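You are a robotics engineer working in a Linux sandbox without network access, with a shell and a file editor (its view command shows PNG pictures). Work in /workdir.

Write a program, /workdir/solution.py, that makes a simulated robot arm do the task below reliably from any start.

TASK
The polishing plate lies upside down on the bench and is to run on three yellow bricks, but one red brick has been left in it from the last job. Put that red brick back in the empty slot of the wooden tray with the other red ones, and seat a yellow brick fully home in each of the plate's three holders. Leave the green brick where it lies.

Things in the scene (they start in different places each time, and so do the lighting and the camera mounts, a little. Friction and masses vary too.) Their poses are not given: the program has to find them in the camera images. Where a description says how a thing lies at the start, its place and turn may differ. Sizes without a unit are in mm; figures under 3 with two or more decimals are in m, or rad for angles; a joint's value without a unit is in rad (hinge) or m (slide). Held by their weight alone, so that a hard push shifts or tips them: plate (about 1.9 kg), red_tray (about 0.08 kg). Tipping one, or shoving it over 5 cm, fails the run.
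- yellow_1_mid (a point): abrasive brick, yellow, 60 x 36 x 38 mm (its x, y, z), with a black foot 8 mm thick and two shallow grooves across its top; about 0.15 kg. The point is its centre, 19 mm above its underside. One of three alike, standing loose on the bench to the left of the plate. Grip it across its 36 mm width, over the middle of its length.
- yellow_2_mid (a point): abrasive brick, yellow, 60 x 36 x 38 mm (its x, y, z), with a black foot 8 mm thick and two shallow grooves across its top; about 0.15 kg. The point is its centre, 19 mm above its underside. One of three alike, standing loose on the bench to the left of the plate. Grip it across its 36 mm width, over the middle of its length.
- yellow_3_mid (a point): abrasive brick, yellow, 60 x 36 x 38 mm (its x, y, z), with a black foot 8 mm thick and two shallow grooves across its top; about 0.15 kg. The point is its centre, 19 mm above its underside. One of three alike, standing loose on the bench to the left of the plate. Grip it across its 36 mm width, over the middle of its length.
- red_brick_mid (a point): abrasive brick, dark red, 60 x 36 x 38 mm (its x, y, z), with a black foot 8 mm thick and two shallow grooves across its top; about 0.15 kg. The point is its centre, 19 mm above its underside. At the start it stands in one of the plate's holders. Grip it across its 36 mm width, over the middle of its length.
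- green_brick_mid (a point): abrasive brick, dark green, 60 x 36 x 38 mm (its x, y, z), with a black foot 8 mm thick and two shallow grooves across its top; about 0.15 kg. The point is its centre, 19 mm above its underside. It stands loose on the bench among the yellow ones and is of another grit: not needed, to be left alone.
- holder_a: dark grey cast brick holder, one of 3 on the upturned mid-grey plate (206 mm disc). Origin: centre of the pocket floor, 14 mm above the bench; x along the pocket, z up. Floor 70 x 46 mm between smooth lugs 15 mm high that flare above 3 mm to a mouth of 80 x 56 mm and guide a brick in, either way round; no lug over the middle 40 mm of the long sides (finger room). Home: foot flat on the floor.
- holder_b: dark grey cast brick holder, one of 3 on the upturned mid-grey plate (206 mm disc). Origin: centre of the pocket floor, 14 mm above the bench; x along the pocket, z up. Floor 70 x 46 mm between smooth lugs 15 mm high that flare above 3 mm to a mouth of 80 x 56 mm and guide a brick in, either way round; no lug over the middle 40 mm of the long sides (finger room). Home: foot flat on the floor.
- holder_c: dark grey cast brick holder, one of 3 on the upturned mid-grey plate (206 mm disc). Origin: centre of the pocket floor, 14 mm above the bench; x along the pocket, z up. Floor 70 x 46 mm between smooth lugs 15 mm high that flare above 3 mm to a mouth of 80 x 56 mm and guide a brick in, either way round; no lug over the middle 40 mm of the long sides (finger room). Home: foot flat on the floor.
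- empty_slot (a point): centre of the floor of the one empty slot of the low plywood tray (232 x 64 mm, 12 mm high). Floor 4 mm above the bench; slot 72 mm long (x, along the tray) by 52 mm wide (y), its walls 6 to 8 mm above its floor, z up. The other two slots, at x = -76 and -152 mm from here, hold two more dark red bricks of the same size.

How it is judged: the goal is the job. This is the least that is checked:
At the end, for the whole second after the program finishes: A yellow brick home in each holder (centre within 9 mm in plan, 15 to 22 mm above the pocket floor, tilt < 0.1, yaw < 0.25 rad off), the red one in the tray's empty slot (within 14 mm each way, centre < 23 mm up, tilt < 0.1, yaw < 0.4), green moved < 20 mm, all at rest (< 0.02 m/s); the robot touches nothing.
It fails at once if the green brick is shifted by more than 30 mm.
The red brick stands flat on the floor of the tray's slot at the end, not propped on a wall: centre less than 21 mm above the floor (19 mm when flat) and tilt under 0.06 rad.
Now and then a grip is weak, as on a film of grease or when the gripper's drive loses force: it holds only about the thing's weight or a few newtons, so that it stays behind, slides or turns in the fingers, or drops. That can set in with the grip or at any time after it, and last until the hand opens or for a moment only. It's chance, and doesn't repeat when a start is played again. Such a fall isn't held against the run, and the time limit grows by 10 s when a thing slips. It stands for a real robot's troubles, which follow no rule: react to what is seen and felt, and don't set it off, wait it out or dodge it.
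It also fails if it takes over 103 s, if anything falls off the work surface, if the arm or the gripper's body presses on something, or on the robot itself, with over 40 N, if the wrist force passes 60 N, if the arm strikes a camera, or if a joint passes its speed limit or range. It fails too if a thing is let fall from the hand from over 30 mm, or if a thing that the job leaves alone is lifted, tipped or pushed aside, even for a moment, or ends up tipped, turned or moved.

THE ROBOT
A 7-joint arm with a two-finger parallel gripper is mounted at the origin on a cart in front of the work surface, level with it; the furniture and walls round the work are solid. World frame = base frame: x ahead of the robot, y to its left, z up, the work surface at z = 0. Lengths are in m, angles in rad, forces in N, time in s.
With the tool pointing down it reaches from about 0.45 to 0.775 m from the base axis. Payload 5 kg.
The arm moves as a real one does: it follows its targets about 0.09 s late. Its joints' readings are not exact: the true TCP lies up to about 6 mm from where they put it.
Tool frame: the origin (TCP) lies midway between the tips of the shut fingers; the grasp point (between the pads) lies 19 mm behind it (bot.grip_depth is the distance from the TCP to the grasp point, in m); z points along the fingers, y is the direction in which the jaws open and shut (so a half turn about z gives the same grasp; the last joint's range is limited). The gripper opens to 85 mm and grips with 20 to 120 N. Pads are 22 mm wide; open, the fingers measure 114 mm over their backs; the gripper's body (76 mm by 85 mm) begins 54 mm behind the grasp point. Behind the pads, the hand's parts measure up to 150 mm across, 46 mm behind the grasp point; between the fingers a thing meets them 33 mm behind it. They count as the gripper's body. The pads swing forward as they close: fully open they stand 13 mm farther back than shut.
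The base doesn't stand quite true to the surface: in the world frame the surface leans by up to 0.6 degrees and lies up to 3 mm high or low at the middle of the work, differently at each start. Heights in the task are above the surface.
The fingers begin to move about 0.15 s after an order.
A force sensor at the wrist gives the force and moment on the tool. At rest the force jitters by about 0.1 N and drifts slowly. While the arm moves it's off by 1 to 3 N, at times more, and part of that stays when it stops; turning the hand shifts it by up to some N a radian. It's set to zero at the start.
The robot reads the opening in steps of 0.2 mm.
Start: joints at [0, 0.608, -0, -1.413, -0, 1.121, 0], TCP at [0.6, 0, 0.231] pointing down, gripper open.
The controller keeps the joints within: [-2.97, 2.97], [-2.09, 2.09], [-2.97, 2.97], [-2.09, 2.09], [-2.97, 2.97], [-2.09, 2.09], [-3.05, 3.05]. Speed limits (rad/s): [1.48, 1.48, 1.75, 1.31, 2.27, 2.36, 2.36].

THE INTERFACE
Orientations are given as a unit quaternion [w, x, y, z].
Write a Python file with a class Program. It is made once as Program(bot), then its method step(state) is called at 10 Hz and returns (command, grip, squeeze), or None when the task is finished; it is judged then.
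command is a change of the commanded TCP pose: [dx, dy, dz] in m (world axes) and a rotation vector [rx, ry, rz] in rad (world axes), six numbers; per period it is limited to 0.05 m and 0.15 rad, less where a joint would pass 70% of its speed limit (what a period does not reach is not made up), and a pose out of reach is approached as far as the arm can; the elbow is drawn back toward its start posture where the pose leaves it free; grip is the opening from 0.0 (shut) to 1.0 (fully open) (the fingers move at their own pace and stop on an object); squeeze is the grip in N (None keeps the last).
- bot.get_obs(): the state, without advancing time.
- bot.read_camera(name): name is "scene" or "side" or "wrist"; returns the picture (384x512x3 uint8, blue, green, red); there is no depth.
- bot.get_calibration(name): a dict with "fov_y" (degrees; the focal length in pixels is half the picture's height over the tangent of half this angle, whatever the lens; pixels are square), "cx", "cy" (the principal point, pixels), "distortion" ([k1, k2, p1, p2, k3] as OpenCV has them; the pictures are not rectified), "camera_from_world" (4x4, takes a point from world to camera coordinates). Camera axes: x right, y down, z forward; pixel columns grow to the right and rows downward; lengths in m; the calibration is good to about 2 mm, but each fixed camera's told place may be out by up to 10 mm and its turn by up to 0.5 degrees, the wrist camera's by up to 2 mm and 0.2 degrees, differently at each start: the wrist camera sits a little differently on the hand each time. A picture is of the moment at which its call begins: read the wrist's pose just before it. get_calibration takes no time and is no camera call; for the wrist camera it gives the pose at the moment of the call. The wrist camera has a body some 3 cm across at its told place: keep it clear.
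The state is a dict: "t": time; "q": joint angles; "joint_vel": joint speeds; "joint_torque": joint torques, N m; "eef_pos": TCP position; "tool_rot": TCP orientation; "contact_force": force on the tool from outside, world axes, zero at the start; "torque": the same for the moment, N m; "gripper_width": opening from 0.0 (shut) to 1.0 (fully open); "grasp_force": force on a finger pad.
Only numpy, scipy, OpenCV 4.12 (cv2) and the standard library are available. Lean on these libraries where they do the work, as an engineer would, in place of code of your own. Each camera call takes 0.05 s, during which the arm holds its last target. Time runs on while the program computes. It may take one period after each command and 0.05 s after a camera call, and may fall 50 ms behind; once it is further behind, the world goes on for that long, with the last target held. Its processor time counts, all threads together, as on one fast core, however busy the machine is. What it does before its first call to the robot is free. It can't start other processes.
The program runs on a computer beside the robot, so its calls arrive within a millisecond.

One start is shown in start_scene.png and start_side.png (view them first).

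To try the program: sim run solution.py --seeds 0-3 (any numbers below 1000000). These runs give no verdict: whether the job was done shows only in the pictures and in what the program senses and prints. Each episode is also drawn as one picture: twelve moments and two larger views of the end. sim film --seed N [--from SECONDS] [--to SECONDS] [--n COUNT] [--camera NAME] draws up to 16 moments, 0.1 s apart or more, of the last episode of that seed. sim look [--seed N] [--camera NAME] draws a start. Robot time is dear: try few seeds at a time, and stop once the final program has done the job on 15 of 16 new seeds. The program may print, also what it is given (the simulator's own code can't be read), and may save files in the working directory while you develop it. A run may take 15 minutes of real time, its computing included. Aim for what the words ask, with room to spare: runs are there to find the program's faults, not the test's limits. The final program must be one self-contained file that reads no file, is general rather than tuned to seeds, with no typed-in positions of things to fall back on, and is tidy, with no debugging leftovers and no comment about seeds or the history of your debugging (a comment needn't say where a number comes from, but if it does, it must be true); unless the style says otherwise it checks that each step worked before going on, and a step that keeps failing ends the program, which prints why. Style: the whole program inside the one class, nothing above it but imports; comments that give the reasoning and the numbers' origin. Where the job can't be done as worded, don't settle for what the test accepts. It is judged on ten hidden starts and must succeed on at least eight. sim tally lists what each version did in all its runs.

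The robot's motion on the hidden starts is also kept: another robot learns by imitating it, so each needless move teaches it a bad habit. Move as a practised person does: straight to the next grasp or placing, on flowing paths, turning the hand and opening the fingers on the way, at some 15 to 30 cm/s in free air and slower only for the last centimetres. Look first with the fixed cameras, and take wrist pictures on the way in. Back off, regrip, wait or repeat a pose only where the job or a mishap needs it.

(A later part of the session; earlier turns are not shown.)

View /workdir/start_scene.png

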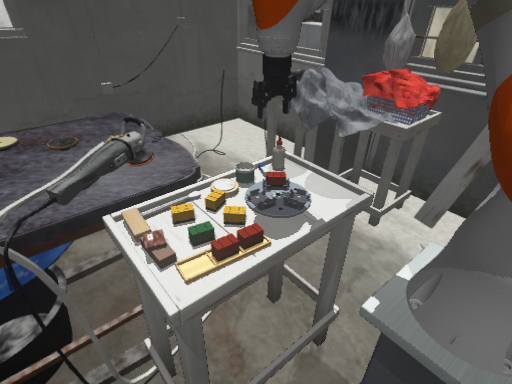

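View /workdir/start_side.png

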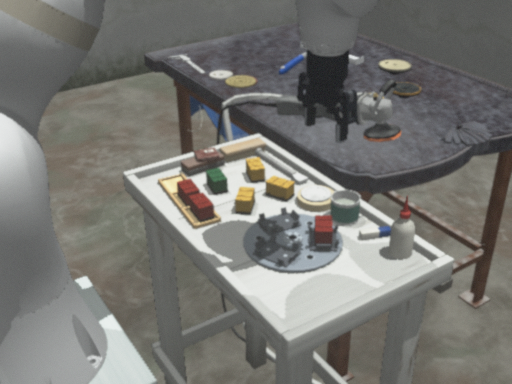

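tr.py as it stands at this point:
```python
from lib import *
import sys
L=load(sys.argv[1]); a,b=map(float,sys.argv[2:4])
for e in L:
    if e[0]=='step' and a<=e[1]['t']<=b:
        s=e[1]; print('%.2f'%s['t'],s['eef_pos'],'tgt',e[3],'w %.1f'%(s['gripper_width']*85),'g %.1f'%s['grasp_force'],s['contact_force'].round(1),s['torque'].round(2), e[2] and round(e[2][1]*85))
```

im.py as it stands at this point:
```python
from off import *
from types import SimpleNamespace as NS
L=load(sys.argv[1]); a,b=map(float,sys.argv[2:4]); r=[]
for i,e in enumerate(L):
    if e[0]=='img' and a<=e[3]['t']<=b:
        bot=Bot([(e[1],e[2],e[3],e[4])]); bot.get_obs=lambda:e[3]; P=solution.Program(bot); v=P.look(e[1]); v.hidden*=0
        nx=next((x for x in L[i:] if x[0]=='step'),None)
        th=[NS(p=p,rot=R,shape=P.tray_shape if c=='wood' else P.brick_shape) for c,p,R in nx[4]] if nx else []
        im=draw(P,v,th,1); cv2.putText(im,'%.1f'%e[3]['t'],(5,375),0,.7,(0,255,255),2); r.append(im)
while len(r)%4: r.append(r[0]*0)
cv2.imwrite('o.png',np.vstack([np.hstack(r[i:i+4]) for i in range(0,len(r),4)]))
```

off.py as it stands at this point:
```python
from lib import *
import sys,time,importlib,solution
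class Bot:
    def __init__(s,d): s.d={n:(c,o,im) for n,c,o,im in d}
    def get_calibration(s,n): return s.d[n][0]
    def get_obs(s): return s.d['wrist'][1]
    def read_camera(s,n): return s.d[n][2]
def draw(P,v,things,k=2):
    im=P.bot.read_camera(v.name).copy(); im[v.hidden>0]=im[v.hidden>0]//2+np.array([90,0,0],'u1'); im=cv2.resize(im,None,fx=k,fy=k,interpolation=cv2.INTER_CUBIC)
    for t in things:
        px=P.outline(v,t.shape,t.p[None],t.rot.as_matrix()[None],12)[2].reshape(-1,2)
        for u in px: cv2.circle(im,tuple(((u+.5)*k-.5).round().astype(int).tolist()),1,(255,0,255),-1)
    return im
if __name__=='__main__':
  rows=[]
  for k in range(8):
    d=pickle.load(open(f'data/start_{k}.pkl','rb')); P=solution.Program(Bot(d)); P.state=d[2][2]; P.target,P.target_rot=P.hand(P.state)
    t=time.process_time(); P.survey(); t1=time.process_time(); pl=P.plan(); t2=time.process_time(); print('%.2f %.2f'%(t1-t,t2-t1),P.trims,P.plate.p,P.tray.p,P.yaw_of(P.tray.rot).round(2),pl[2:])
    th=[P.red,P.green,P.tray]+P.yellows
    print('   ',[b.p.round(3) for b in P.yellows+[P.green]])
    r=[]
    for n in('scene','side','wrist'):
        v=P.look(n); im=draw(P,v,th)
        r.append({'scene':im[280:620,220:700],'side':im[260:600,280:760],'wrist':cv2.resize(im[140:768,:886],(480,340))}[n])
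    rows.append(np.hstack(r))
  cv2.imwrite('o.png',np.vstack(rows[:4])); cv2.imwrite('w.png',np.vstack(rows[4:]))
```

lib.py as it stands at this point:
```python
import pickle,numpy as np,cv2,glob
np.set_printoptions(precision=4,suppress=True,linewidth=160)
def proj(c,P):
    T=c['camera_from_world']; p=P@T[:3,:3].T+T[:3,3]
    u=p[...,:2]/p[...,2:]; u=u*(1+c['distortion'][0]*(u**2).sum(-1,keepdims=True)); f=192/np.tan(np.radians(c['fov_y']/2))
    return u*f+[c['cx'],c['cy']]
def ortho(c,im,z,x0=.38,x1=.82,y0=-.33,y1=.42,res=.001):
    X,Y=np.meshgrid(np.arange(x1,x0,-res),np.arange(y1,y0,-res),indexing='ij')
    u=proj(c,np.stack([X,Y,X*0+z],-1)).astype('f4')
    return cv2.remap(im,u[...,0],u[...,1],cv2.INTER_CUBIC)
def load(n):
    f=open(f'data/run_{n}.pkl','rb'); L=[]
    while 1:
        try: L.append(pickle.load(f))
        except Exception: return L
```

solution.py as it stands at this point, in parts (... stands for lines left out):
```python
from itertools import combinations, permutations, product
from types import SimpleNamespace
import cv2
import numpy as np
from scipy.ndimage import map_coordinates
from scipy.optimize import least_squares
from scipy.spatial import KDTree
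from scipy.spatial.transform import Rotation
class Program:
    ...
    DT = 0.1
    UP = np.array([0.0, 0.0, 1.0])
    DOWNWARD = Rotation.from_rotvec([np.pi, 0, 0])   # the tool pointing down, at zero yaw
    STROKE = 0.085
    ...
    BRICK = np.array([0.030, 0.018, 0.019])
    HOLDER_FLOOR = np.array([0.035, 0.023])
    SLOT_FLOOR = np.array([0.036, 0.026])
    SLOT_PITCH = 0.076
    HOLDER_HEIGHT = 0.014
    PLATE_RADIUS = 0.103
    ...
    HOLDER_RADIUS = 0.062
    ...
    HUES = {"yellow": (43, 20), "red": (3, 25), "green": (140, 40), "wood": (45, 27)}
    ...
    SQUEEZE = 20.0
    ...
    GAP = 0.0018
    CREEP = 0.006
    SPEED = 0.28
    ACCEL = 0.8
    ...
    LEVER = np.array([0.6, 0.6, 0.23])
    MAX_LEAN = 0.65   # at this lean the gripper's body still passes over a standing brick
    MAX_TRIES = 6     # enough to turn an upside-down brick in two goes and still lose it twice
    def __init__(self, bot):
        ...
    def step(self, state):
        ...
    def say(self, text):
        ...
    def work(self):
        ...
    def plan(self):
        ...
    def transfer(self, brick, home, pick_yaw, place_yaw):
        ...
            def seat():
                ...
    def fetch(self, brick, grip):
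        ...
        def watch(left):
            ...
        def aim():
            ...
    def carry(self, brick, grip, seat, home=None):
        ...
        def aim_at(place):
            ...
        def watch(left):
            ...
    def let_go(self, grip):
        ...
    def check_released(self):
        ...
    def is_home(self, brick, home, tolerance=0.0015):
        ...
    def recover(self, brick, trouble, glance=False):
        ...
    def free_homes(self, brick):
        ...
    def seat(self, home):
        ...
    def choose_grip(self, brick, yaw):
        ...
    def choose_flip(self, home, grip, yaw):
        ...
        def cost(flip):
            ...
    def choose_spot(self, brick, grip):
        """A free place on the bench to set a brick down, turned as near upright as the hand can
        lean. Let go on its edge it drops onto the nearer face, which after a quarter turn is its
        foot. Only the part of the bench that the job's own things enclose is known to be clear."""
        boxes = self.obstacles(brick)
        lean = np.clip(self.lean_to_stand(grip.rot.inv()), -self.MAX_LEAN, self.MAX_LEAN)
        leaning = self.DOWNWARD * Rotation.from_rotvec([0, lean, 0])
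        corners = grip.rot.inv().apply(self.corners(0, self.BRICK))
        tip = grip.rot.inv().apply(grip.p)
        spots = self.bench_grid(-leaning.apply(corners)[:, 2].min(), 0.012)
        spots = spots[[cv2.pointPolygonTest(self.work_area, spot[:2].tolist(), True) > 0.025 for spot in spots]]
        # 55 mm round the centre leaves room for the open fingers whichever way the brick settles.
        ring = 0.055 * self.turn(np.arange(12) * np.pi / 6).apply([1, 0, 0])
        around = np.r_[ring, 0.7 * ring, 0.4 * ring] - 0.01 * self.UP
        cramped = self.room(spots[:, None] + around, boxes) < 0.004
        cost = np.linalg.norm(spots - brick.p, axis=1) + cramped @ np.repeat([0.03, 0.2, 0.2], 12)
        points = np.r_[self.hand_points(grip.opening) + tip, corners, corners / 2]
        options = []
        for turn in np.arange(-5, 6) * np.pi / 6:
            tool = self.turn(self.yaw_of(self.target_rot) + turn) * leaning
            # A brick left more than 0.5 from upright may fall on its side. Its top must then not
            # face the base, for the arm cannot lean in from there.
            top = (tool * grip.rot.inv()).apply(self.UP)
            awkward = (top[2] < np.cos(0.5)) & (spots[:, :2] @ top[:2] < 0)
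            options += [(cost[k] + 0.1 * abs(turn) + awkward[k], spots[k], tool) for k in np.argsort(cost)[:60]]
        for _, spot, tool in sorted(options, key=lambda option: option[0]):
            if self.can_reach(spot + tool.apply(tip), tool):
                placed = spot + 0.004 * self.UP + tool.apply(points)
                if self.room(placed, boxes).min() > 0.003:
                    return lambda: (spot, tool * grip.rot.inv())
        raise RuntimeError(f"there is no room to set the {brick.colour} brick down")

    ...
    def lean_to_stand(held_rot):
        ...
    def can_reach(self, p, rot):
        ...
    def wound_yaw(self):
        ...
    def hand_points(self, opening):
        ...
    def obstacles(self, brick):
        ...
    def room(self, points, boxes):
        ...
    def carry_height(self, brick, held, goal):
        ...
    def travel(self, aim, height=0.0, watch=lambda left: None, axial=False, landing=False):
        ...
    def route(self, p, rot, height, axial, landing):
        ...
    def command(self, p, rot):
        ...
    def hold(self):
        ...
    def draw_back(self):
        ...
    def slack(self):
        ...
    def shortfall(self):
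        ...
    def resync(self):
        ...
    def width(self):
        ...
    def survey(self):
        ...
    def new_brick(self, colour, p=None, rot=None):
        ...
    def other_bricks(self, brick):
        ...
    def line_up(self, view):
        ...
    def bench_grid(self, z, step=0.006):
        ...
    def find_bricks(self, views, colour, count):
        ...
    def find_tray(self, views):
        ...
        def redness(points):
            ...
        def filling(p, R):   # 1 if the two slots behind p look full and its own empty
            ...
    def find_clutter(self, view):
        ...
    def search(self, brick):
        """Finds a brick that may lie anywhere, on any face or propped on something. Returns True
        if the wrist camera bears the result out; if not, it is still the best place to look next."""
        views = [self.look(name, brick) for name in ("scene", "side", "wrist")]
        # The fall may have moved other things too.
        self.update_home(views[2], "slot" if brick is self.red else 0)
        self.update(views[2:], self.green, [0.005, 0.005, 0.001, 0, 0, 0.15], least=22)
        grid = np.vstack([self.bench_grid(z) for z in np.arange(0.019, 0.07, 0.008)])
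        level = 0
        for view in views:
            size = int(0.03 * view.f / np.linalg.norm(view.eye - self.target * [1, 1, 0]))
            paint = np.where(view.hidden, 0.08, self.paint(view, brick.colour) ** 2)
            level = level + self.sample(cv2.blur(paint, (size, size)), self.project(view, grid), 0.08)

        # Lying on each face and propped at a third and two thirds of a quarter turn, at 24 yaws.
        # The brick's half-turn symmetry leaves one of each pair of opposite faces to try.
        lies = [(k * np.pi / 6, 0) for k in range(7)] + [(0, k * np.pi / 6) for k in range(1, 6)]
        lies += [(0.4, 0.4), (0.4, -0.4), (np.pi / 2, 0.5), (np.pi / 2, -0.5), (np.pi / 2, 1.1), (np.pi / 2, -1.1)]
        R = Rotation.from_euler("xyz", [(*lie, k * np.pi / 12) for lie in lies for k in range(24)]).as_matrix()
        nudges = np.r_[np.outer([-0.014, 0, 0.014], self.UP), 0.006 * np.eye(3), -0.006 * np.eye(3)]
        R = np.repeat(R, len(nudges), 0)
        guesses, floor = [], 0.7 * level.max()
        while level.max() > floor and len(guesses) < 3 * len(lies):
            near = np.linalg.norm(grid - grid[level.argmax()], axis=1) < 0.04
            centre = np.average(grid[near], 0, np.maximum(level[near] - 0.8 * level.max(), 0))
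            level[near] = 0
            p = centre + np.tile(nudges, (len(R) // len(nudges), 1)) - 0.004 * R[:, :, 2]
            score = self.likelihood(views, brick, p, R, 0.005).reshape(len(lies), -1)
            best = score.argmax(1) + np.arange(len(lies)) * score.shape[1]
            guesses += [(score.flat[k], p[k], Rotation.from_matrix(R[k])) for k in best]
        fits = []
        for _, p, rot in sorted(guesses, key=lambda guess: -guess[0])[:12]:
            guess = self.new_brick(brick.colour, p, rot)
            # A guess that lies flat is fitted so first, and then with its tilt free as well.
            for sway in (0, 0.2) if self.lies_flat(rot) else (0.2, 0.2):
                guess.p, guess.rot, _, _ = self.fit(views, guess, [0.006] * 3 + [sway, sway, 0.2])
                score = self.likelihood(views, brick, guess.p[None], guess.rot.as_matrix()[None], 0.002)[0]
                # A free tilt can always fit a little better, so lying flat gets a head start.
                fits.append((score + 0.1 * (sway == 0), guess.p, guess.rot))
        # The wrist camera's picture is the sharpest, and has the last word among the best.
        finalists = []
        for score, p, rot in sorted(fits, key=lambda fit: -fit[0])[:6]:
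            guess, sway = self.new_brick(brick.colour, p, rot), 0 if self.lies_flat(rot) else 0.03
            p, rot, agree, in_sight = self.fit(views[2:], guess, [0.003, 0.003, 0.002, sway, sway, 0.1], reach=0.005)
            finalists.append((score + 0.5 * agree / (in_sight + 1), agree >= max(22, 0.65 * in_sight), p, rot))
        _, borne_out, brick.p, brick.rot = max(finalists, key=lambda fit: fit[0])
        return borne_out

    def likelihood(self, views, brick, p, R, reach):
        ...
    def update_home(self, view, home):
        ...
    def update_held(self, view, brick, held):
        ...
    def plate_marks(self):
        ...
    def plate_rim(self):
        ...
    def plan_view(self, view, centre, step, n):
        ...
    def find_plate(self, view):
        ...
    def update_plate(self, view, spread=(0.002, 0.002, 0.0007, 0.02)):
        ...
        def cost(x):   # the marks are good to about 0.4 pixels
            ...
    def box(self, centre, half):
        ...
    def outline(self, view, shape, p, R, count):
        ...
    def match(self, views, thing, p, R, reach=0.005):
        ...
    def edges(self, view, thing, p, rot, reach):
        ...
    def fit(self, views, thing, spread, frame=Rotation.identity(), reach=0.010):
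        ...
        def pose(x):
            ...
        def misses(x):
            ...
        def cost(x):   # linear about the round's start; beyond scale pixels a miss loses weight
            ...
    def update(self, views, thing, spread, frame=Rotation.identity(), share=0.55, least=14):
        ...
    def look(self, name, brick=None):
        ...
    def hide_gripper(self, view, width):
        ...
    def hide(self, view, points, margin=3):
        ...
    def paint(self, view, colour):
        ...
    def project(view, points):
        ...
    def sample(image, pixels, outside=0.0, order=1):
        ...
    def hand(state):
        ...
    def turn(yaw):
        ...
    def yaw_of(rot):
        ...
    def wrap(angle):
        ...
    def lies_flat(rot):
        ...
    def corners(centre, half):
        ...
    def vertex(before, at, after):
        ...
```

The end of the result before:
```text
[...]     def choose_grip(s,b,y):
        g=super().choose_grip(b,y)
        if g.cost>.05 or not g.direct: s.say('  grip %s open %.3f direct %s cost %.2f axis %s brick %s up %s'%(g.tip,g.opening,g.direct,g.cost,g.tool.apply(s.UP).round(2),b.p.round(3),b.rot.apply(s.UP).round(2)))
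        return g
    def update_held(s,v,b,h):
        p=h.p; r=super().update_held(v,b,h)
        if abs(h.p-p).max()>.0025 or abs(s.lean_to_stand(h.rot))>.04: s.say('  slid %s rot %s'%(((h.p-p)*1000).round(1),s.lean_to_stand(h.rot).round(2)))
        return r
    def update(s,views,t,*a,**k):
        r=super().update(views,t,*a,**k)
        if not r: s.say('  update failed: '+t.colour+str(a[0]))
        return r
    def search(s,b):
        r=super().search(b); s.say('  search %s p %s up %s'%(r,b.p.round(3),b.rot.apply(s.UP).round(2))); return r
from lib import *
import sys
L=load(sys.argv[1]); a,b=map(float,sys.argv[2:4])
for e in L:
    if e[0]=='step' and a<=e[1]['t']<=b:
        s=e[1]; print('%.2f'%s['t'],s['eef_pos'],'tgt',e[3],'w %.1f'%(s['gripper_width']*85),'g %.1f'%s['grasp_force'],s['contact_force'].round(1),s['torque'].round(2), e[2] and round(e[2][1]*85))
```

```bash
cd /workdir && python3 tr.py 23ac 10.8 13; echo; python3 tr.py cb63 23.6 25.5; cat fault.txt
```

```bash
cd /workdir && sim tally | tail -40; cat rs.py
```

```text
10.85 [0.4831 0.2491 0.0944] tgt [0.4847 0.2628 0.0946] w 59.4 g 21.9 [-0.1 -0.5 -1.6] [-0.12  0.04 -0.02] 0
10.95 [0.4839 0.2568 0.0944] tgt [0.4855 0.2704 0.0946] w 59.4 g 21.9 [ 0.2 -0.6 -2.4] [-0.06  0.1   0.01] 0
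11.05 [0.4848 0.2644 0.0943] tgt [0.4864 0.2781 0.0946] w 59.4 g 21.9 [-0.4 -0.2 -1.5] [-0.03  0.15 -0.  ] 0
11.15 [0.4856 0.272  0.0943] tgt [0.4872 0.2857 0.0946] w 59.4 g 21.9 [-0.1 -0.7 -1. ] [ 0.04  0.17 -0.01] 0
11.25 [0.4865 0.2797 0.0943] tgt [0.4881 0.2933 0.0946] w 59.4 g 21.9 [-0.1 -0.2  0. ] [ 0.06  0.2  -0.01] 0
11.35 [0.4873 0.2873 0.0943] tgt [0.4889 0.3009 0.0946] w 59.4 g 21.9 [-0.9  0.  -0.7] [ 0.1   0.27 -0.  ] 0
11.45 [0.4882 0.2949 0.0943] tgt [0.4898 0.3086 0.0946] w 59.4 g 21.9 [ 1.2  0.5 -1.1] [ 0.15  0.32 -0.04] 0
11.55 [0.4891 0.3025 0.0943] tgt [0.4907 0.3162 0.0946] w 59.4 g 21.9 [ 0.4 -1.4 -0.5] [0.19 0.36 0.  ] 0
11.65 [0.4899 0.3102 0.0943] tgt [0.4915 0.3238 0.0946] w 59.4 g 21.9 [-0.4 -0.6 -1.3] [ 0.22  0.38 -0.03] 0
11.75 [0.4908 0.3178 0.0943] tgt [0.4924 0.3315 0.0946] w 59.4 g 21.9 [ 0.3 -0.4 -0.3] [ 0.26  0.43 -0.  ] 0
11.85 [0.4917 0.3254 0.0943] tgt [0.4932 0.3391 0.0946] w 59.4 g 21.9 [ 0.5 -0.6 -0.6] [0.28 0.47 0.  ] 0
11.95 [0.4925 0.3331 0.0943] tgt [0.4941 0.3467 0.0946] w 59.4 g 21.9 [-0.1 -0.5 -1. ] [ 0.32  0.53 -0.  ] 0
12.05 [0.4934 0.3407 0.0943] tgt [0.4949 0.3535 0.094 ] w 59.4 g 21.9 [-0.4  0.2 -1.5] [ 0.38  0.56 -0.01] 0
12.15 [0.4942 0.3482 0.0942] tgt [0.4954 0.3584 0.0885] w 59.4 g 21.9 [-0.5 -0.  -1.1] [0.38 0.61 0.02] 0
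12.25 [0.4949 0.3546 0.0922] tgt [0.4958 0.362  0.0756] w 59.4 g 21.9 [-0.6  0.6  0.3] [0.43 0.64 0.02] 0
12.35 [0.4955 0.3594 0.0848] tgt [0.496  0.3635 0.0577] w 59.4 g 21.9 [-0.2 -0.   0.4] [0.43 0.63 0.02] 0
12.45 [0.4958 0.3625 0.0709] tgt [0.496  0.3636 0.0459] w 59.4 g 21.9 [-0.4 -0.2  0.9] [0.45 0.65 0.01] 0
12.60 [0.4959 0.3636 0.0542] tgt [0.496  0.3635 0.0387] w 59.4 g 21.9 [ 0.2 -0.2  0. ] [0.43 0.66 0.01] 0
12.70 [0.496  0.3636 0.0446] tgt [0.496  0.3635 0.0344] w 59.4 g 22.6 [-1.7 -0.7  4. ] [ 0.14 -0.01 -0.09] 0

23.62 [0.5246 0.1571 0.046 ] tgt [0.5245 0.1572 0.0232] w 55.9 g 0.0 [-0.8  0.7 -0. ] [ 0.02 -0.   -0.  ] 56
23.72 [0.5244 0.1572 0.0317] tgt [0.5245 0.1572 0.0161] w 55.9 g 0.0 [ 0.  -0.4 -0.9] [ 0.02 -0.03  0.  ] 56
23.82 [0.5244 0.1572 0.0219] tgt [0.5245 0.1572 0.0113] w 55.9 g 0.0 [-0.4  0.1 -0.1] [0.01 0.   0.01] 0
23.92 [0.5244 0.1572 0.0152] tgt [0.5245 0.1572 0.0113] w 55.9 g 0.0 [-0.6 -0.7  0.2] [-0.01 -0.02  0.02] 0
24.02 [0.5244 0.1571 0.0117] tgt [0.5245 0.1572 0.0113] w 50.2 g 0.0 [-0.6 -0.4 -0.2] [-0.   -0.01  0.01] 0
24.12 [0.5244 0.1572 0.0113] tgt [0.5245 0.1572 0.0163] w 35.5 g 14.7 [-1.3 -2.7 17.3] [-0.9   0.04  0.01] 0
24.22 [0.5244 0.1571 0.0128] tgt [0.5245 0.1571 0.0291] w 35.5 g 20.1 [-0.7  0.  -1.8] [-0.01  0.03  0.01] 0
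24.32 [0.5243 0.1571 0.0198] tgt [0.5251 0.1542 0.0488] w 35.5 g 20.1 [ 0.   0.4 -2.8] [0.02 0.02 0.01] 0
24.42 [0.5245 0.1562 0.0342] tgt [0.5267 0.1453 0.0638] w 35.5 g 20.1 [-0.4  0.5 -1.9] [0.04 0.02 0.02] 0
24.57 [0.5255 0.1516 0.0532] tgt [0.5296 0.1296 0.0713] w 35.5 g 20.1 [-0.9  1.5 -2.1] [0.07 0.05 0.  ] 0
24.67 [0.5276 0.1412 0.0649] tgt [0.5336 0.1083 0.0721] w 35.5 g 20.1 [-0.6  0.7  0. ] [0.08 0.   0.01] 0
24.77 [0.5309 0.1243 0.0709] tgt [0.5386 0.0813 0.0721] w 35.5 g 20.1 [-0.9  1.4 -0.5] [ 0.06 -0.    0.01] 0
24.87 [0.5351 0.1017 0.072 ] tgt [0.5436 0.0543 0.072 ] w 35.5 g 20.1 [-0.6  0.6  0.9] [0.07 0.01 0.02] 0
24.97 [0.54   0.0751 0.072 ] tgt [0.5474 0.0334 0.0685] w 35.5 g 20.1 [ 0.7 -0.4 -0.2] [0.   0.   0.02] 0
25.07 [0.5446 0.05   0.0709] tgt [0.5498 0.0209 0.0578] w 35.5 g 20.2 [-0.4 -0.1  0.1] [-0.07 -0.01 -0.02] 0
25.17 [0.5481 0.0311 0.0654] tgt [0.5502 0.0177 0.0467] w 35.5 g 20.2 [ 0.3 -0.8  0.7] [-0.08 -0.02  0.  ] 0
25.32 [0.55   0.02   0.0545] tgt [0.5502 0.0175 0.0396] w 35.5 g 20.2 [ 0.8 -1.3  4.3] [-0.36  0.38 -0.05] 0

_B2 = Program
class Program(_B2):
    n=0; mode=None
    def carry(s,*a,**k):
        s.n+=1; s.mode=FAULTS.get(s.n); s.p0=s.target.copy(); s.k=0
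        if s.mode=='drop':
            s.mode=None
        if FAULTS.get('drop') and len(a)>3 and not hasattr(a[0],'dropped') and a[0].colour in FAULTS['drop']:
            a[0].dropped=1; s.mode=float(np.random.default_rng().uniform(.12,.9)*np.linalg.norm((a[2]()[0]-s.target)[:2]))
        if s.mode: s.say('  FAULT %s'%(s.mode,))
        r=yield from super().carry(*a,**k); s.mode=None; return r
    def step(s,st):
        st=dict(st); force=None
        if s.mode=='weak' and s.opening==0: st['grasp_force']=2.
        if s.mode=='stay' and s.opening==0 and st['eef_pos'][2]<s.p0[2]+.03: st['gripper_width']=35.5/85; st['grasp_force']=20.2
        if isinstance(s.mode,float) and np.linalg.norm((st['eef_pos']-s.p0)[:2])>s.mode:
            s.k+=1
            if s.k<=3: force=40/85; st['gripper_width']=35.5/85; st['grasp_force']=20.2
            elif s.k==4: st['gripper_width']=.3
        r=super().step(st)
        if s.mode=='stay' and s.opening==0 and st['eef_pos'][2]<s.p0[2]+.015: force=38/85
        if r and force: r=(r[0],force,r[2])
        return r
```

```text
version 1, grab.py: 8 runs, on seeds 0-7; peak wrist force 0 N, highest fall 0 mm, largest shift of a thing to be left alone 0 mm
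version 2, probe.py: 1 runs, on seeds 3; peak wrist force 4 N, highest fall 0 mm, largest shift of a thing to be left alone 0 mm
version 3, dev.py: 3 runs, on seeds 0-2; peak wrist force 64 N, highest fall 0 mm, largest shift of a thing to be left alone 1 mm
version 4, dev.py: 4 runs, on seeds 0-3; peak wrist force 61 N, highest fall 1 mm, largest shift of a thing to be left alone 0 mm
version 5, dev.py: 6 runs, on seeds 4-9; peak wrist force 7 N, highest fall 2 mm, largest shift of a thing to be left alone 0 mm
version 6, dev.py: 8 runs, on seeds 10-17; peak wrist force 8 N, highest fall 1 mm, largest shift of a thing to be left alone 0 mm
version 7, devf.py: 1 runs, on seeds 20; peak wrist force 8 N, highest fall 32 mm, largest shift of a thing to be left alone 0 mm
version 8, devf.py: 4 runs, on seeds 21-24; peak wrist force 71 N, highest fall 47 mm, largest shift of a thing to be left alone 13 mm
version 9, devf.py: 2 runs, on seeds 22-23; peak wrist force 13 N, highest fall 47 mm, largest shift of a thing to be left alone 7 mm
version 10, devf.py: 3 runs, on seeds 22-24; peak wrist force 65 N, highest fall 48 mm, largest shift of a thing to be left alone 0 mm
version 11, devf.py: 4 runs, on seeds 22-25; peak wrist force 70 N, highest fall 47 mm, largest shift of a thing to be left alone 14 mm
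The program as it stands hasn't run.
from off import *
import os
T=[]
for name in ('07b0','20b1','eb08','53ae','3277','8cfd','7d69','5525'):
    L=load(name); I=[e for e in L if e[0]=='img']
    P=solution.Program(Bot([e[1:] for e in I[:3]])); P.state=I[0][3]; P.target,P.target_rot=P.hand(P.state); P.survey()
    for i,e in enumerate(L):
        if i>3 and e[0]=='img' and e[1]=='scene':
            before=[x for x in L[:i] if x[0]=='step'][-1]; after=next(x for x in L[i:] if x[0]=='step')
            things=P.yellows+[P.red,P.green,P.tray]
            for t,(c,p,R) in zip(things,before[4]): t.p,t.rot=p,R
            b=things[int(np.argmax([np.linalg.norm(x[1]-y[1]) for x,y in zip(before[4][:4],after[4][:4])]))]
            P.bot=Bot([x[1:] for x in L[i:i+3]]); P.target,P.target_rot=P.hand(L[i+2][3])
            t0=time.process_time(); ok=P.search(b); t0=time.process_time()-t0
            v=P.look('wrist',b); _,_,a,n=P.fit([v],b,[.001]*3+[0,0,.01])
            print(len(T),name,'%.1f'%e[3]['t'],ok,b.p.round(3),b.rot.apply(P.UP).round(2),'%d/%d %.1fs'%(a,n,t0))
            v.hidden*=0; im=draw(P,v,[b],2); u=(P.project(v,b.p)*2).astype(int); im=cv2.copyMakeBorder(im,120,120,120,120,0); im=im[u[1]:u[1]+240,u[0]:u[0]+240].copy(); cv2.putText(im,str(len(T)),(3,20),0,.7,(255,255,0),2); T.append(im)
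while len(T)%8: T.append(T[0]*0)
cv2.imwrite('o.png',np.vstack([np.hstack(T[i:i+8]) for i in range(0,len(T),8)]))
```

```bash
cd /workdir && python3 im.py 23ac 7 13 && cp o.png o1.png; sim look --seed 23 --camera scene
```

View /workdir/o1.png

```text
picture: /workdir/pics/look_4.png
```

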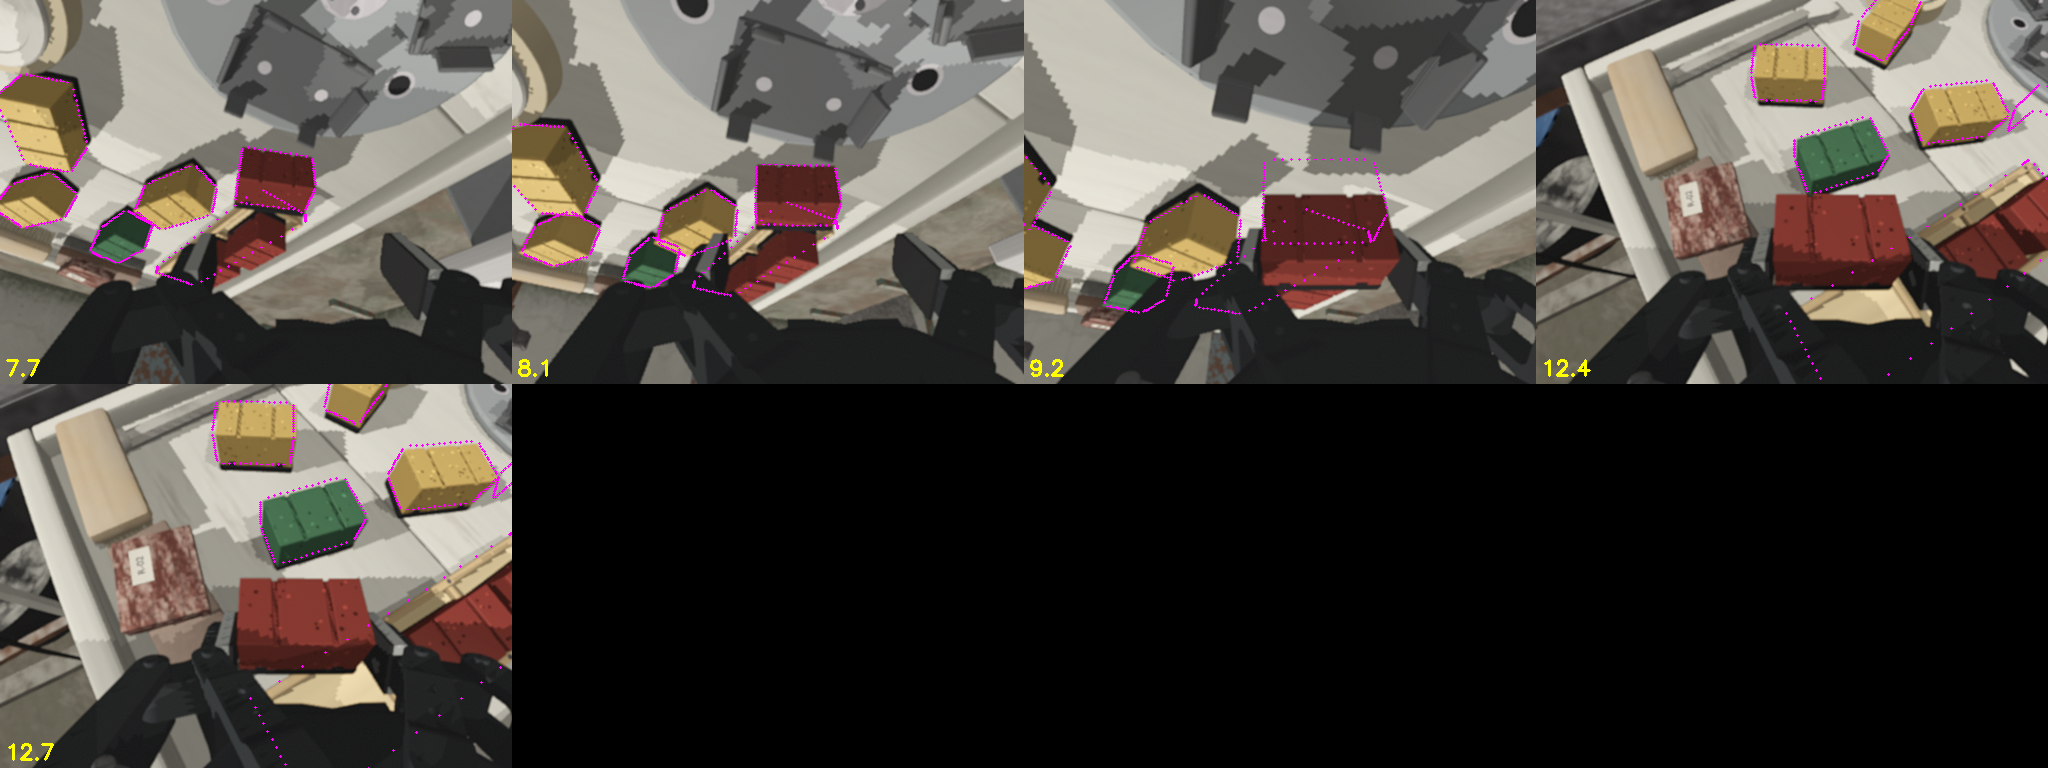

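```bash
cd /workdir && cat > t1.py <<'E'
from off import *
import copy
for name in ('23ac','50e0','cb63'):
    L=load(name); I=[e for e in L if e[0]=='img']
    P=solution.Program(Bot([e[1:] for e in I[:3]])); P.state=I[0][3]; P.target,P.target_rot=P.hand(P.state); P.survey()
    print(name,'tray',P.tray.p.round(4),round(P.yaw_of(P.tray.rot),3))
    for i,e in enumerate(L):
        if i>3 and e[0]=='img' and e[1]=='scene':
            before=[x for x in L[:i] if x[0]=='step'][-1]; after=next((x for x in L[i:] if x[0]=='step'))
            P.bot=Bot([x[1:] for x in L[i:i+3]]); views=[P.look(n) for n in('scene','side','wrist')]
            t=copy.copy(P.tray); t.p,t.rot=before[4][5][1:]
            p,rot,a,n=P.fit(views,t,[0.008,0.008,0.0005,0,0,0.08])
            print('  t %.1f'%e[3]['t'],'logged',after[4][5][1].round(4),round(P.yaw_of(after[4][5][2]),3),'refit',p.round(4),round(P.yaw_of(rot),3),a,n,'red',after[4][3][1].round(3))
E
python3 t1.py; python3 im.py 23ac 3 7; cp o.png o1.png; python3 im.py 50e0 3 9; cp o.png o2.png
```

View /workdir/o1.png

View /workdir/o2.png

```text
23ac tray [0.4413 0.3696 0.0121] 1.524
  t 5.1 logged [0.4433 0.3667 0.0088] 1.521 refit [0.4433 0.3675 0.0119] 1.524 283 358 red [0.472 0.139 0.026]
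50e0 tray [0.4402 0.3068 0.01  ] 1.662
  t 4.8 logged [0.4383 0.3066 0.0106] 1.668 refit [0.4384 0.3065 0.0105] 1.666 225 289 red [0.47  0.183 0.036]
  t 6.8 logged [0.4382 0.3069 0.0109] 1.668 refit [0.4384 0.3065 0.011 ] 1.667 223 289 red [0.45  0.213 0.045]
  t 8.8 logged [0.4381 0.3049 0.0098] 1.669 refit [0.4381 0.3053 0.0111] 1.668 213 304 red [0.476 0.189 0.03 ]
cb63 tray [0.4391 0.3721 0.0063] 1.446
  t 5.7 logged [0.4401 0.3694 0.0061] 1.448 refit [0.4402 0.3701 0.0065] 1.446 258 296 red [0.459 0.346 0.027]
  t 17.3 logged [0.4404 0.3686 0.0057] 1.448 refit [0.44   0.3716 0.006 ] 1.441 176 245 red [0.441 0.368 0.025]
```

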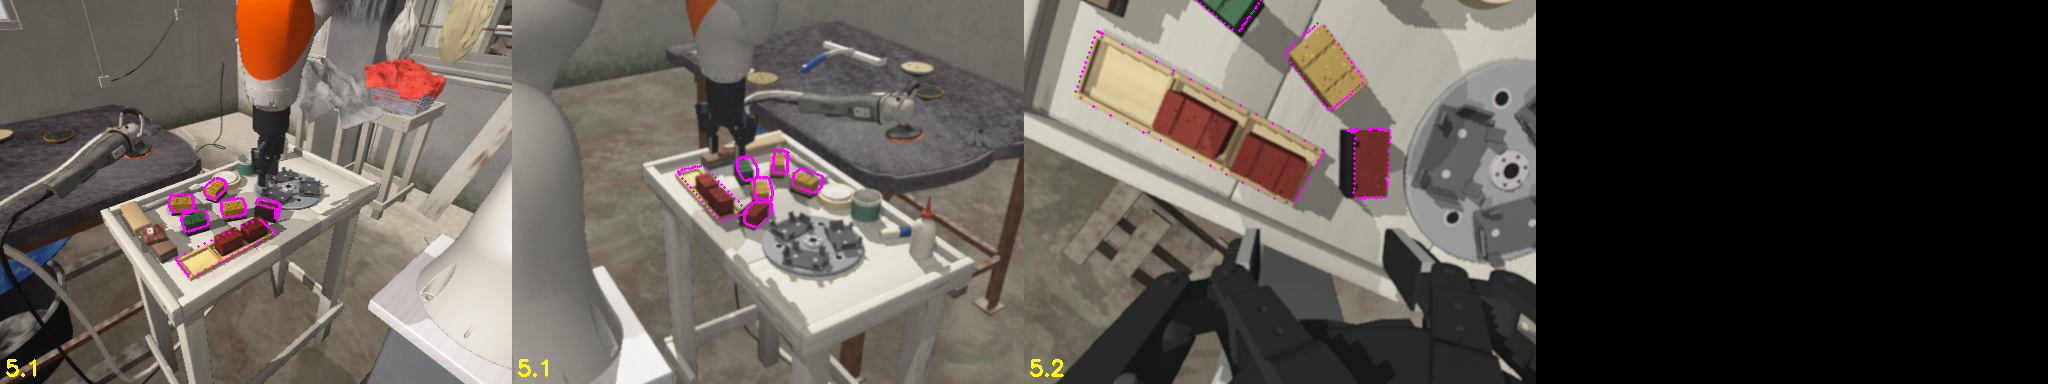

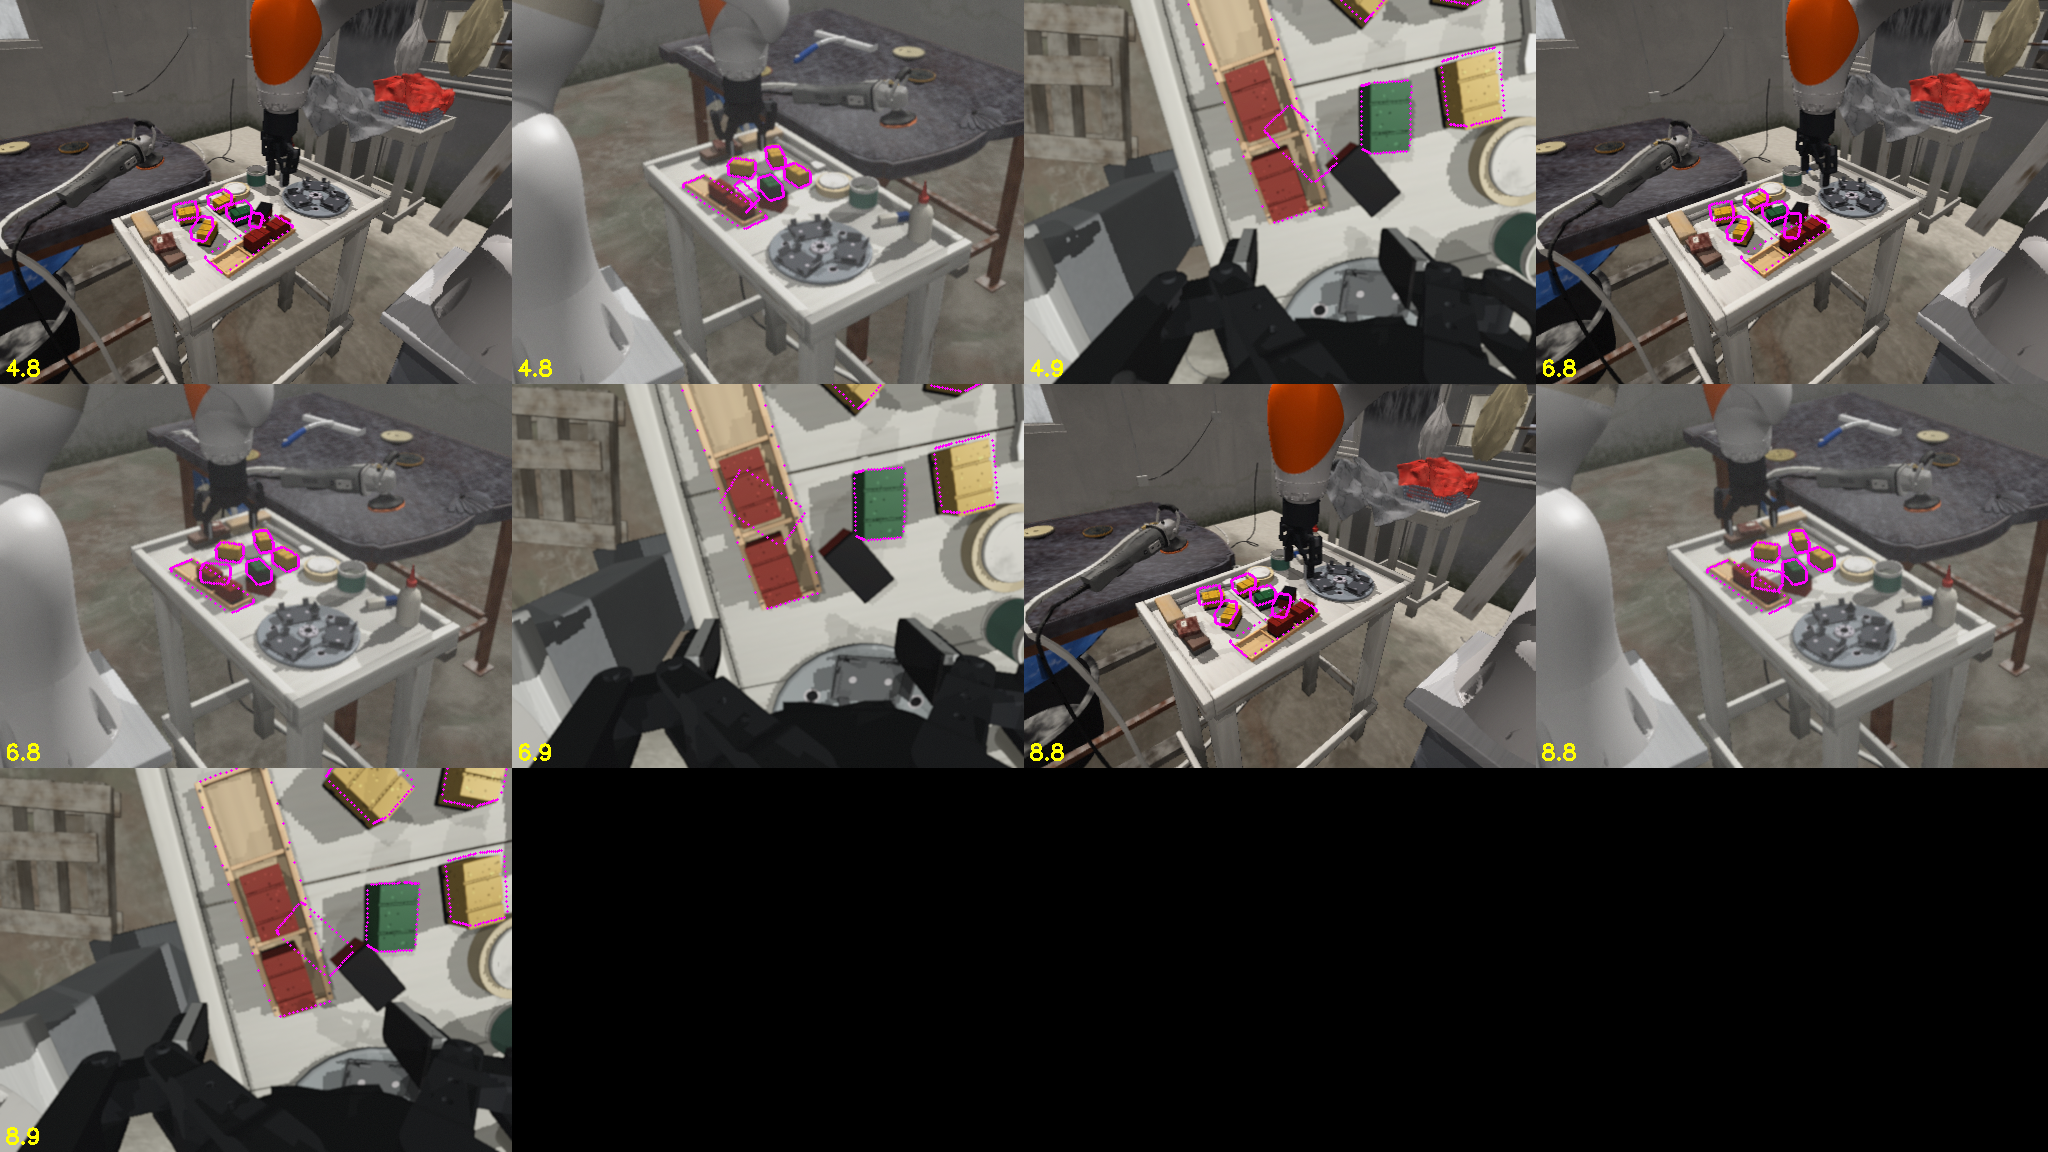

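```bash
cd /workdir && cp solution.py bak_v11.py && python3 - <<'E'
s=open('solution.py').read()
s=s.replace("""        spots = self.bench_grid(-leaning.apply(corners)[:, 2].min(), 0.012)
""","""        # The bench is not level, and leaning changes the arm's own error by some millimetres. So the
        # brick is let go 5 mm above the highest that the bench has been seen to lie.
        rise = max(0, self.green.p[2] - self.BRICK[2] - self.plate.p[2], self.tray.p[2] - 0.004 - self.plate.p[2])
        spots = self.bench_grid(rise + 0.005 - leaning.apply(corners)[:, 2].min(), 0.012)
""")
s=s.replace("""                placed = spot + 0.004 * self.UP + tool.apply(points)
                if self.room(placed, boxes).min() > 0.003:
""","""                if self.room(spot + tool.apply(points), boxes).min() > 0.004:
""")
s=s.replace("""            paint = np.where(view.hidden, 0.08, self.paint(view, brick.colour) ** 2)
""","""            # Upside down it shows little but its black foot. What is masked counts as a maybe.
            paint = np.maximum(self.paint(view, brick.colour) ** 2, 0.2 * (view.value < 55) * (view.name == "wrist"))
            paint = np.where(view.hidden, 0.08, paint)
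""")
open('solution.py','w').write(s)
E
sed -i "s/'7d69','5525')/'7d69','5525','23ac','50e0','cb63')/" rs.py
cp solution.py new.py; cp bak_v11.py solution.py; python3 rs.py > a.txt; cp new.py solution.py; python3 rs.py > b.txt; paste <(cut -d' ' -f1-20 a.txt) b.txt | cut -c1-190
python3 - <<'E'
from lib import *
L=load('50e0'); im=[e for e in L if e[0]=='img' and e[1]=='wrist' and e[3]['t']>4.8][0][4]; print(im[175:185,338:345].max(2))
E
```

```text
0 07b0 5.7 True [0.447 0.32  0.046] [0.19 0.86 0.47] 60/60 0.7s	0 07b0 5.7 True [0.447 0.319 0.046] [0.19 0.87 0.46] 60/60 0.8s
1 07b0 15.8 True [0.575 0.268 0.024] [0. 0. 1.] 60/60 0.6s	1 07b0 15.8 True [0.575 0.268 0.024] [0. 0. 1.] 60/60 0.6s
2 07b0 24.5 True [0.603 0.117 0.025] [0. 0. 1.] 40/40 0.8s	2 07b0 24.5 True [0.603 0.117 0.025] [0. 0. 1.] 40/40 0.8s
3 07b0 32.9 True [0.557 0.134 0.025] [0. 0. 1.] 60/60 0.7s	3 07b0 32.9 True [0.557 0.134 0.025] [0. 0. 1.] 60/60 0.6s
4 07b0 38.8 True [0.586 0.127 0.024] [0. 0. 1.] 60/60 0.7s	4 07b0 38.8 True [0.586 0.127 0.024] [0. 0. 1.] 60/60 0.6s
5 07b0 48.6 True [0.506 0.093 0.029] [0.11 0.27 0.96] 58/60 0.6s	5 07b0 48.6 True [0.506 0.093 0.029] [0.11 0.27 0.96] 58/60 0.6s
6 20b1 5.3 True [0.518 0.261 0.04 ] [ 0.21  0.77 -0.6 ] 53/60 0.8s	6 20b1 5.3 True [0.518 0.261 0.039] [ 0.21  0.77 -0.6 ] 53/60 0.8s
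7 20b1 14.2 True [0.42  0.127 0.022] [0.1 1.  0. ] 57/60 0.6s	7 20b1 14.2 True [0.42  0.127 0.022] [0.1 1.  0. ] 57/60 0.7s
8 20b1 23.9 True [0.42  0.12  0.024] [0. 0. 1.] 60/60 0.8s	8 20b1 23.9 True [0.42  0.12  0.024] [0. 0. 1.] 60/60 0.8s
9 20b1 34.4 True [0.609 0.08  0.032] [0.14 0.22 0.96] 55/60 0.8s	9 20b1 34.4 True [0.609 0.08  0.032] [0.14 0.22 0.96] 55/60 0.8s
10 20b1 44.0 True [0.519 0.066 0.048] [ 0.05 -0.32  0.94] 60/60 0.7s	10 20b1 44.0 True [0.519 0.066 0.048] [ 0.05 -0.32  0.95] 60/60 0.7s
11 20b1 54.2 True [ 0.483 -0.031  0.046] [-0.38 -0.27  0.88] 58/60 0.8s	11 20b1 54.2 True [ 0.483 -0.031  0.046] [-0.38 -0.27  0.88] 58/60 0.8s
12 eb08 5.6 True [0.523 0.27  0.022] [0.93 0.36 0.  ] 48/60 0.6s	12 eb08 5.6 True [0.523 0.27  0.022] [0.93 0.36 0.  ] 48/60 0.6s
13 eb08 15.8 True [0.62  0.087 0.022] [0. 0. 1.] 59/60 0.6s	13 eb08 15.8 True [0.62  0.087 0.022] [0. 0. 1.] 59/60 0.6s
14 eb08 23.9 True [0.567 0.311 0.023] [-0.11 -0.01  0.99] 60/60 0.8s	14 eb08 23.9 True [0.567 0.311 0.023] [-0.11 -0.02  0.99] 60/60 0.7s
15 eb08 29.5 True [ 0.589 -0.003  0.043] [-0.   -0.26  0.97] 60/60 0.6s	15 eb08 29.5 True [ 0.589 -0.003  0.043] [-0.   -0.26  0.97] 60/60 0.6s
16 eb08 38.5 True [0.526 0.124 0.022] [0. 0. 1.] 54/56 0.6s	16 eb08 38.5 True [0.526 0.124 0.022] [0. 0. 1.] 54/56 0.6s
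17 eb08 48.8 True [ 0.5   -0.075  0.033] [-0.49 -0.87  0.  ] 36/40 0.6s	17 eb08 48.8 True [ 0.5   -0.075  0.033] [-0.49 -0.87  0.  ] 36/40 0.7s
18 eb08 58.7 True [0.615 0.118 0.031] [-0.37 -0.05  0.93] 59/60 0.6s	18 eb08 58.7 True [0.615 0.118 0.031] [-0.37 -0.05  0.93] 59/60 0.6s
19 eb08 63.3 True [0.61  0.121 0.03 ] [-0.34 -0.01  0.94] 60/60 0.6s	19 eb08 63.3 True [0.61  0.121 0.03 ] [-0.34 -0.01  0.94] 60/60 0.5s
20 53ae 5.4 True [0.487 0.291 0.02 ] [1.   0.07 0.  ] 52/60 0.5s	20 53ae 5.4 True [0.487 0.291 0.02 ] [1.   0.07 0.  ] 52/60 0.5s
21 3277 5.0 True [0.478 0.14  0.027] [0. 0. 1.] 60/60 0.6s	21 3277 5.0 True [0.478 0.14  0.027] [0. 0. 1.] 60/60 0.5s
22 3277 14.0 True [0.607 0.092 0.03 ] [0.11 0.18 0.98] 57/60 0.6s	22 3277 14.0 True [0.607 0.092 0.03 ] [0.11 0.18 0.98] 57/60 0.5s
23 3277 28.6 True [ 0.473 -0.038  0.047] [-0.95 -0.3   0.02] 54/60 0.6s	23 3277 28.6 True [ 0.473 -0.038  0.047] [-0.95 -0.3   0.02] 54/60 0.5s
24 3277 36.7 True [0.495 0.166 0.026] [-0.96 -0.29  0.  ] 36/40 0.6s	24 3277 36.7 True [0.495 0.166 0.026] [-0.96 -0.29  0.  ] 36/40 0.5s
25 3277 43.8 True [0.499 0.168 0.026] [-0.95 -0.31  0.  ] 36/40 0.6s	25 3277 43.8 True [0.499 0.168 0.026] [-0.95 -0.31  0.  ] 36/40 0.6s
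26 3277 50.9 True [0.498 0.168 0.026] [-0.94 -0.33  0.  ] 36/40 0.6s	26 3277 50.9 True [0.498 0.168 0.026] [-0.94 -0.33  0.  ] 36/40 0.6s
27 3277 58.0 True [0.499 0.167 0.025] [-0.93 -0.36  0.  ] 36/40 0.6s	27 3277 58.0 True [0.499 0.167 0.025] [-0.93 -0.36  0.  ] 36/40 0.5s
28 3277 65.1 True [0.5   0.167 0.026] [-0.92 -0.39  0.  ] 36/40 0.6s	28 3277 65.1 True [0.5   0.167 0.026] [-0.92 -0.39  0.  ] 36/40 0.7s
29 8cfd 4.9 True [0.491 0.229 0.021] [0. 0. 1.] 51/60 0.6s	29 8cfd 4.9 True [0.491 0.229 0.021] [0. 0. 1.] 52/60 0.6s
30 7d69 6.3 True [0.445 0.369 0.045] [ 0.47  0.88 -0.01] 58/60 0.7s	30 7d69 6.3 True [0.445 0.369 0.045] [ 0.47  0.88 -0.01] 58/60 0.8s
31 7d69 10.5 True [0.447 0.375 0.045] [ 0.37  0.93 -0.01] 58/60 0.7s	31 7d69 10.5 True [0.447 0.375 0.045] [ 0.37  0.93 -0.01] 58/60 0.8s
32 7d69 13.8 True [0.448 0.382 0.045] [ 0.32  0.95 -0.  ] 58/60 0.7s	32 7d69 13.8 True [0.448 0.382 0.045] [ 0.32  0.95 -0.  ] 58/60 0.7s
33 7d69 17.6 True [0.446 0.381 0.045] [ 0.33  0.94 -0.01] 59/60 0.7s	33 7d69 17.6 True [0.446 0.381 0.045] [ 0.33  0.94 -0.01] 59/60 0.8s
34 7d69 21.9 True [0.442 0.381 0.045] [ 0.4   0.92 -0.01] 60/60 0.7s	34 7d69 21.9 True [0.442 0.381 0.045] [ 0.4   0.92 -0.01] 60/60 0.7s
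35 7d69 23.5 True [0.442 0.381 0.045] [ 0.4   0.92 -0.  ] 59/60 0.7s	35 7d69 23.5 True [0.442 0.381 0.045] [ 0.4   0.92 -0.  ] 59/60 0.7s
36 7d69 25.1 True [0.441 0.382 0.045] [ 0.41  0.91 -0.01] 59/60 0.7s	36 7d69 25.1 True [0.441 0.382 0.045] [ 0.41  0.91 -0.01] 59/60 0.7s
37 5525 6.9 True [0.449 0.327 0.026] [0. 0. 1.] 60/60 0.6s	37 5525 6.9 True [0.449 0.327 0.026] [0. 0. 1.] 60/60 0.6s
38 23ac 5.1 True [0.472 0.139 0.026] [ 0.46 -0.89  0.  ] 49/60 0.6s	38 23ac 5.1 True [0.472 0.139 0.026] [ 0.46 -0.89  0.  ] 49/60 0.6s
39 50e0 4.8 False [0.47  0.183 0.036] [ 0.87  0.49 -0.05] 4/33 0.8s	39 50e0 4.8 True [0.521 0.142 0.025] [ 0.   -0.01 -1.  ] 39/40 0.7s
40 50e0 6.8 False [0.45  0.213 0.045] [0. 0. 1.] 0/14 0.8s	40 50e0 6.8 True [0.522 0.142 0.025] [ 0.01 -0.01 -1.  ] 40/40 0.7s
41 50e0 8.8 False [0.476 0.189 0.03 ] [0. 0. 1.] 7/31 0.8s	41 50e0 8.8 False [0.521 0.142 0.024] [-0.   -0.02 -1.  ] 32/60 0.7s
42 cb63 5.7 True [0.459 0.346 0.027] [0. 0. 1.] 54/55 0.6s	42 cb63 5.7 True [0.459 0.346 0.027] [0. 0. 1.] 54/55 0.6s
43 cb63 17.3 True [ 0.543 -0.084  0.039] [ 0.07 -0.3   0.95] 60/60 0.7s	43 cb63 17.3 True [ 0.543 -0.084  0.039] [ 0.07 -0.3   0.95] 59/60 0.6s
[[38 39 40 41 39 40 39]
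 [39 40 41 39 40 40 41]
 [39 39 38 41 39 39 40]
 [40 39 41 38 39 39 40]
 [38 40 39 37 38 39 39]
 [40 38 39 39 38 40 39]
 [38 39 39 40 38 40 39]
 [40 39 40 39 40 39 39]
 [40 38 38 38 38 37 40]
 [38 39 39 39 39 38 38]]
```

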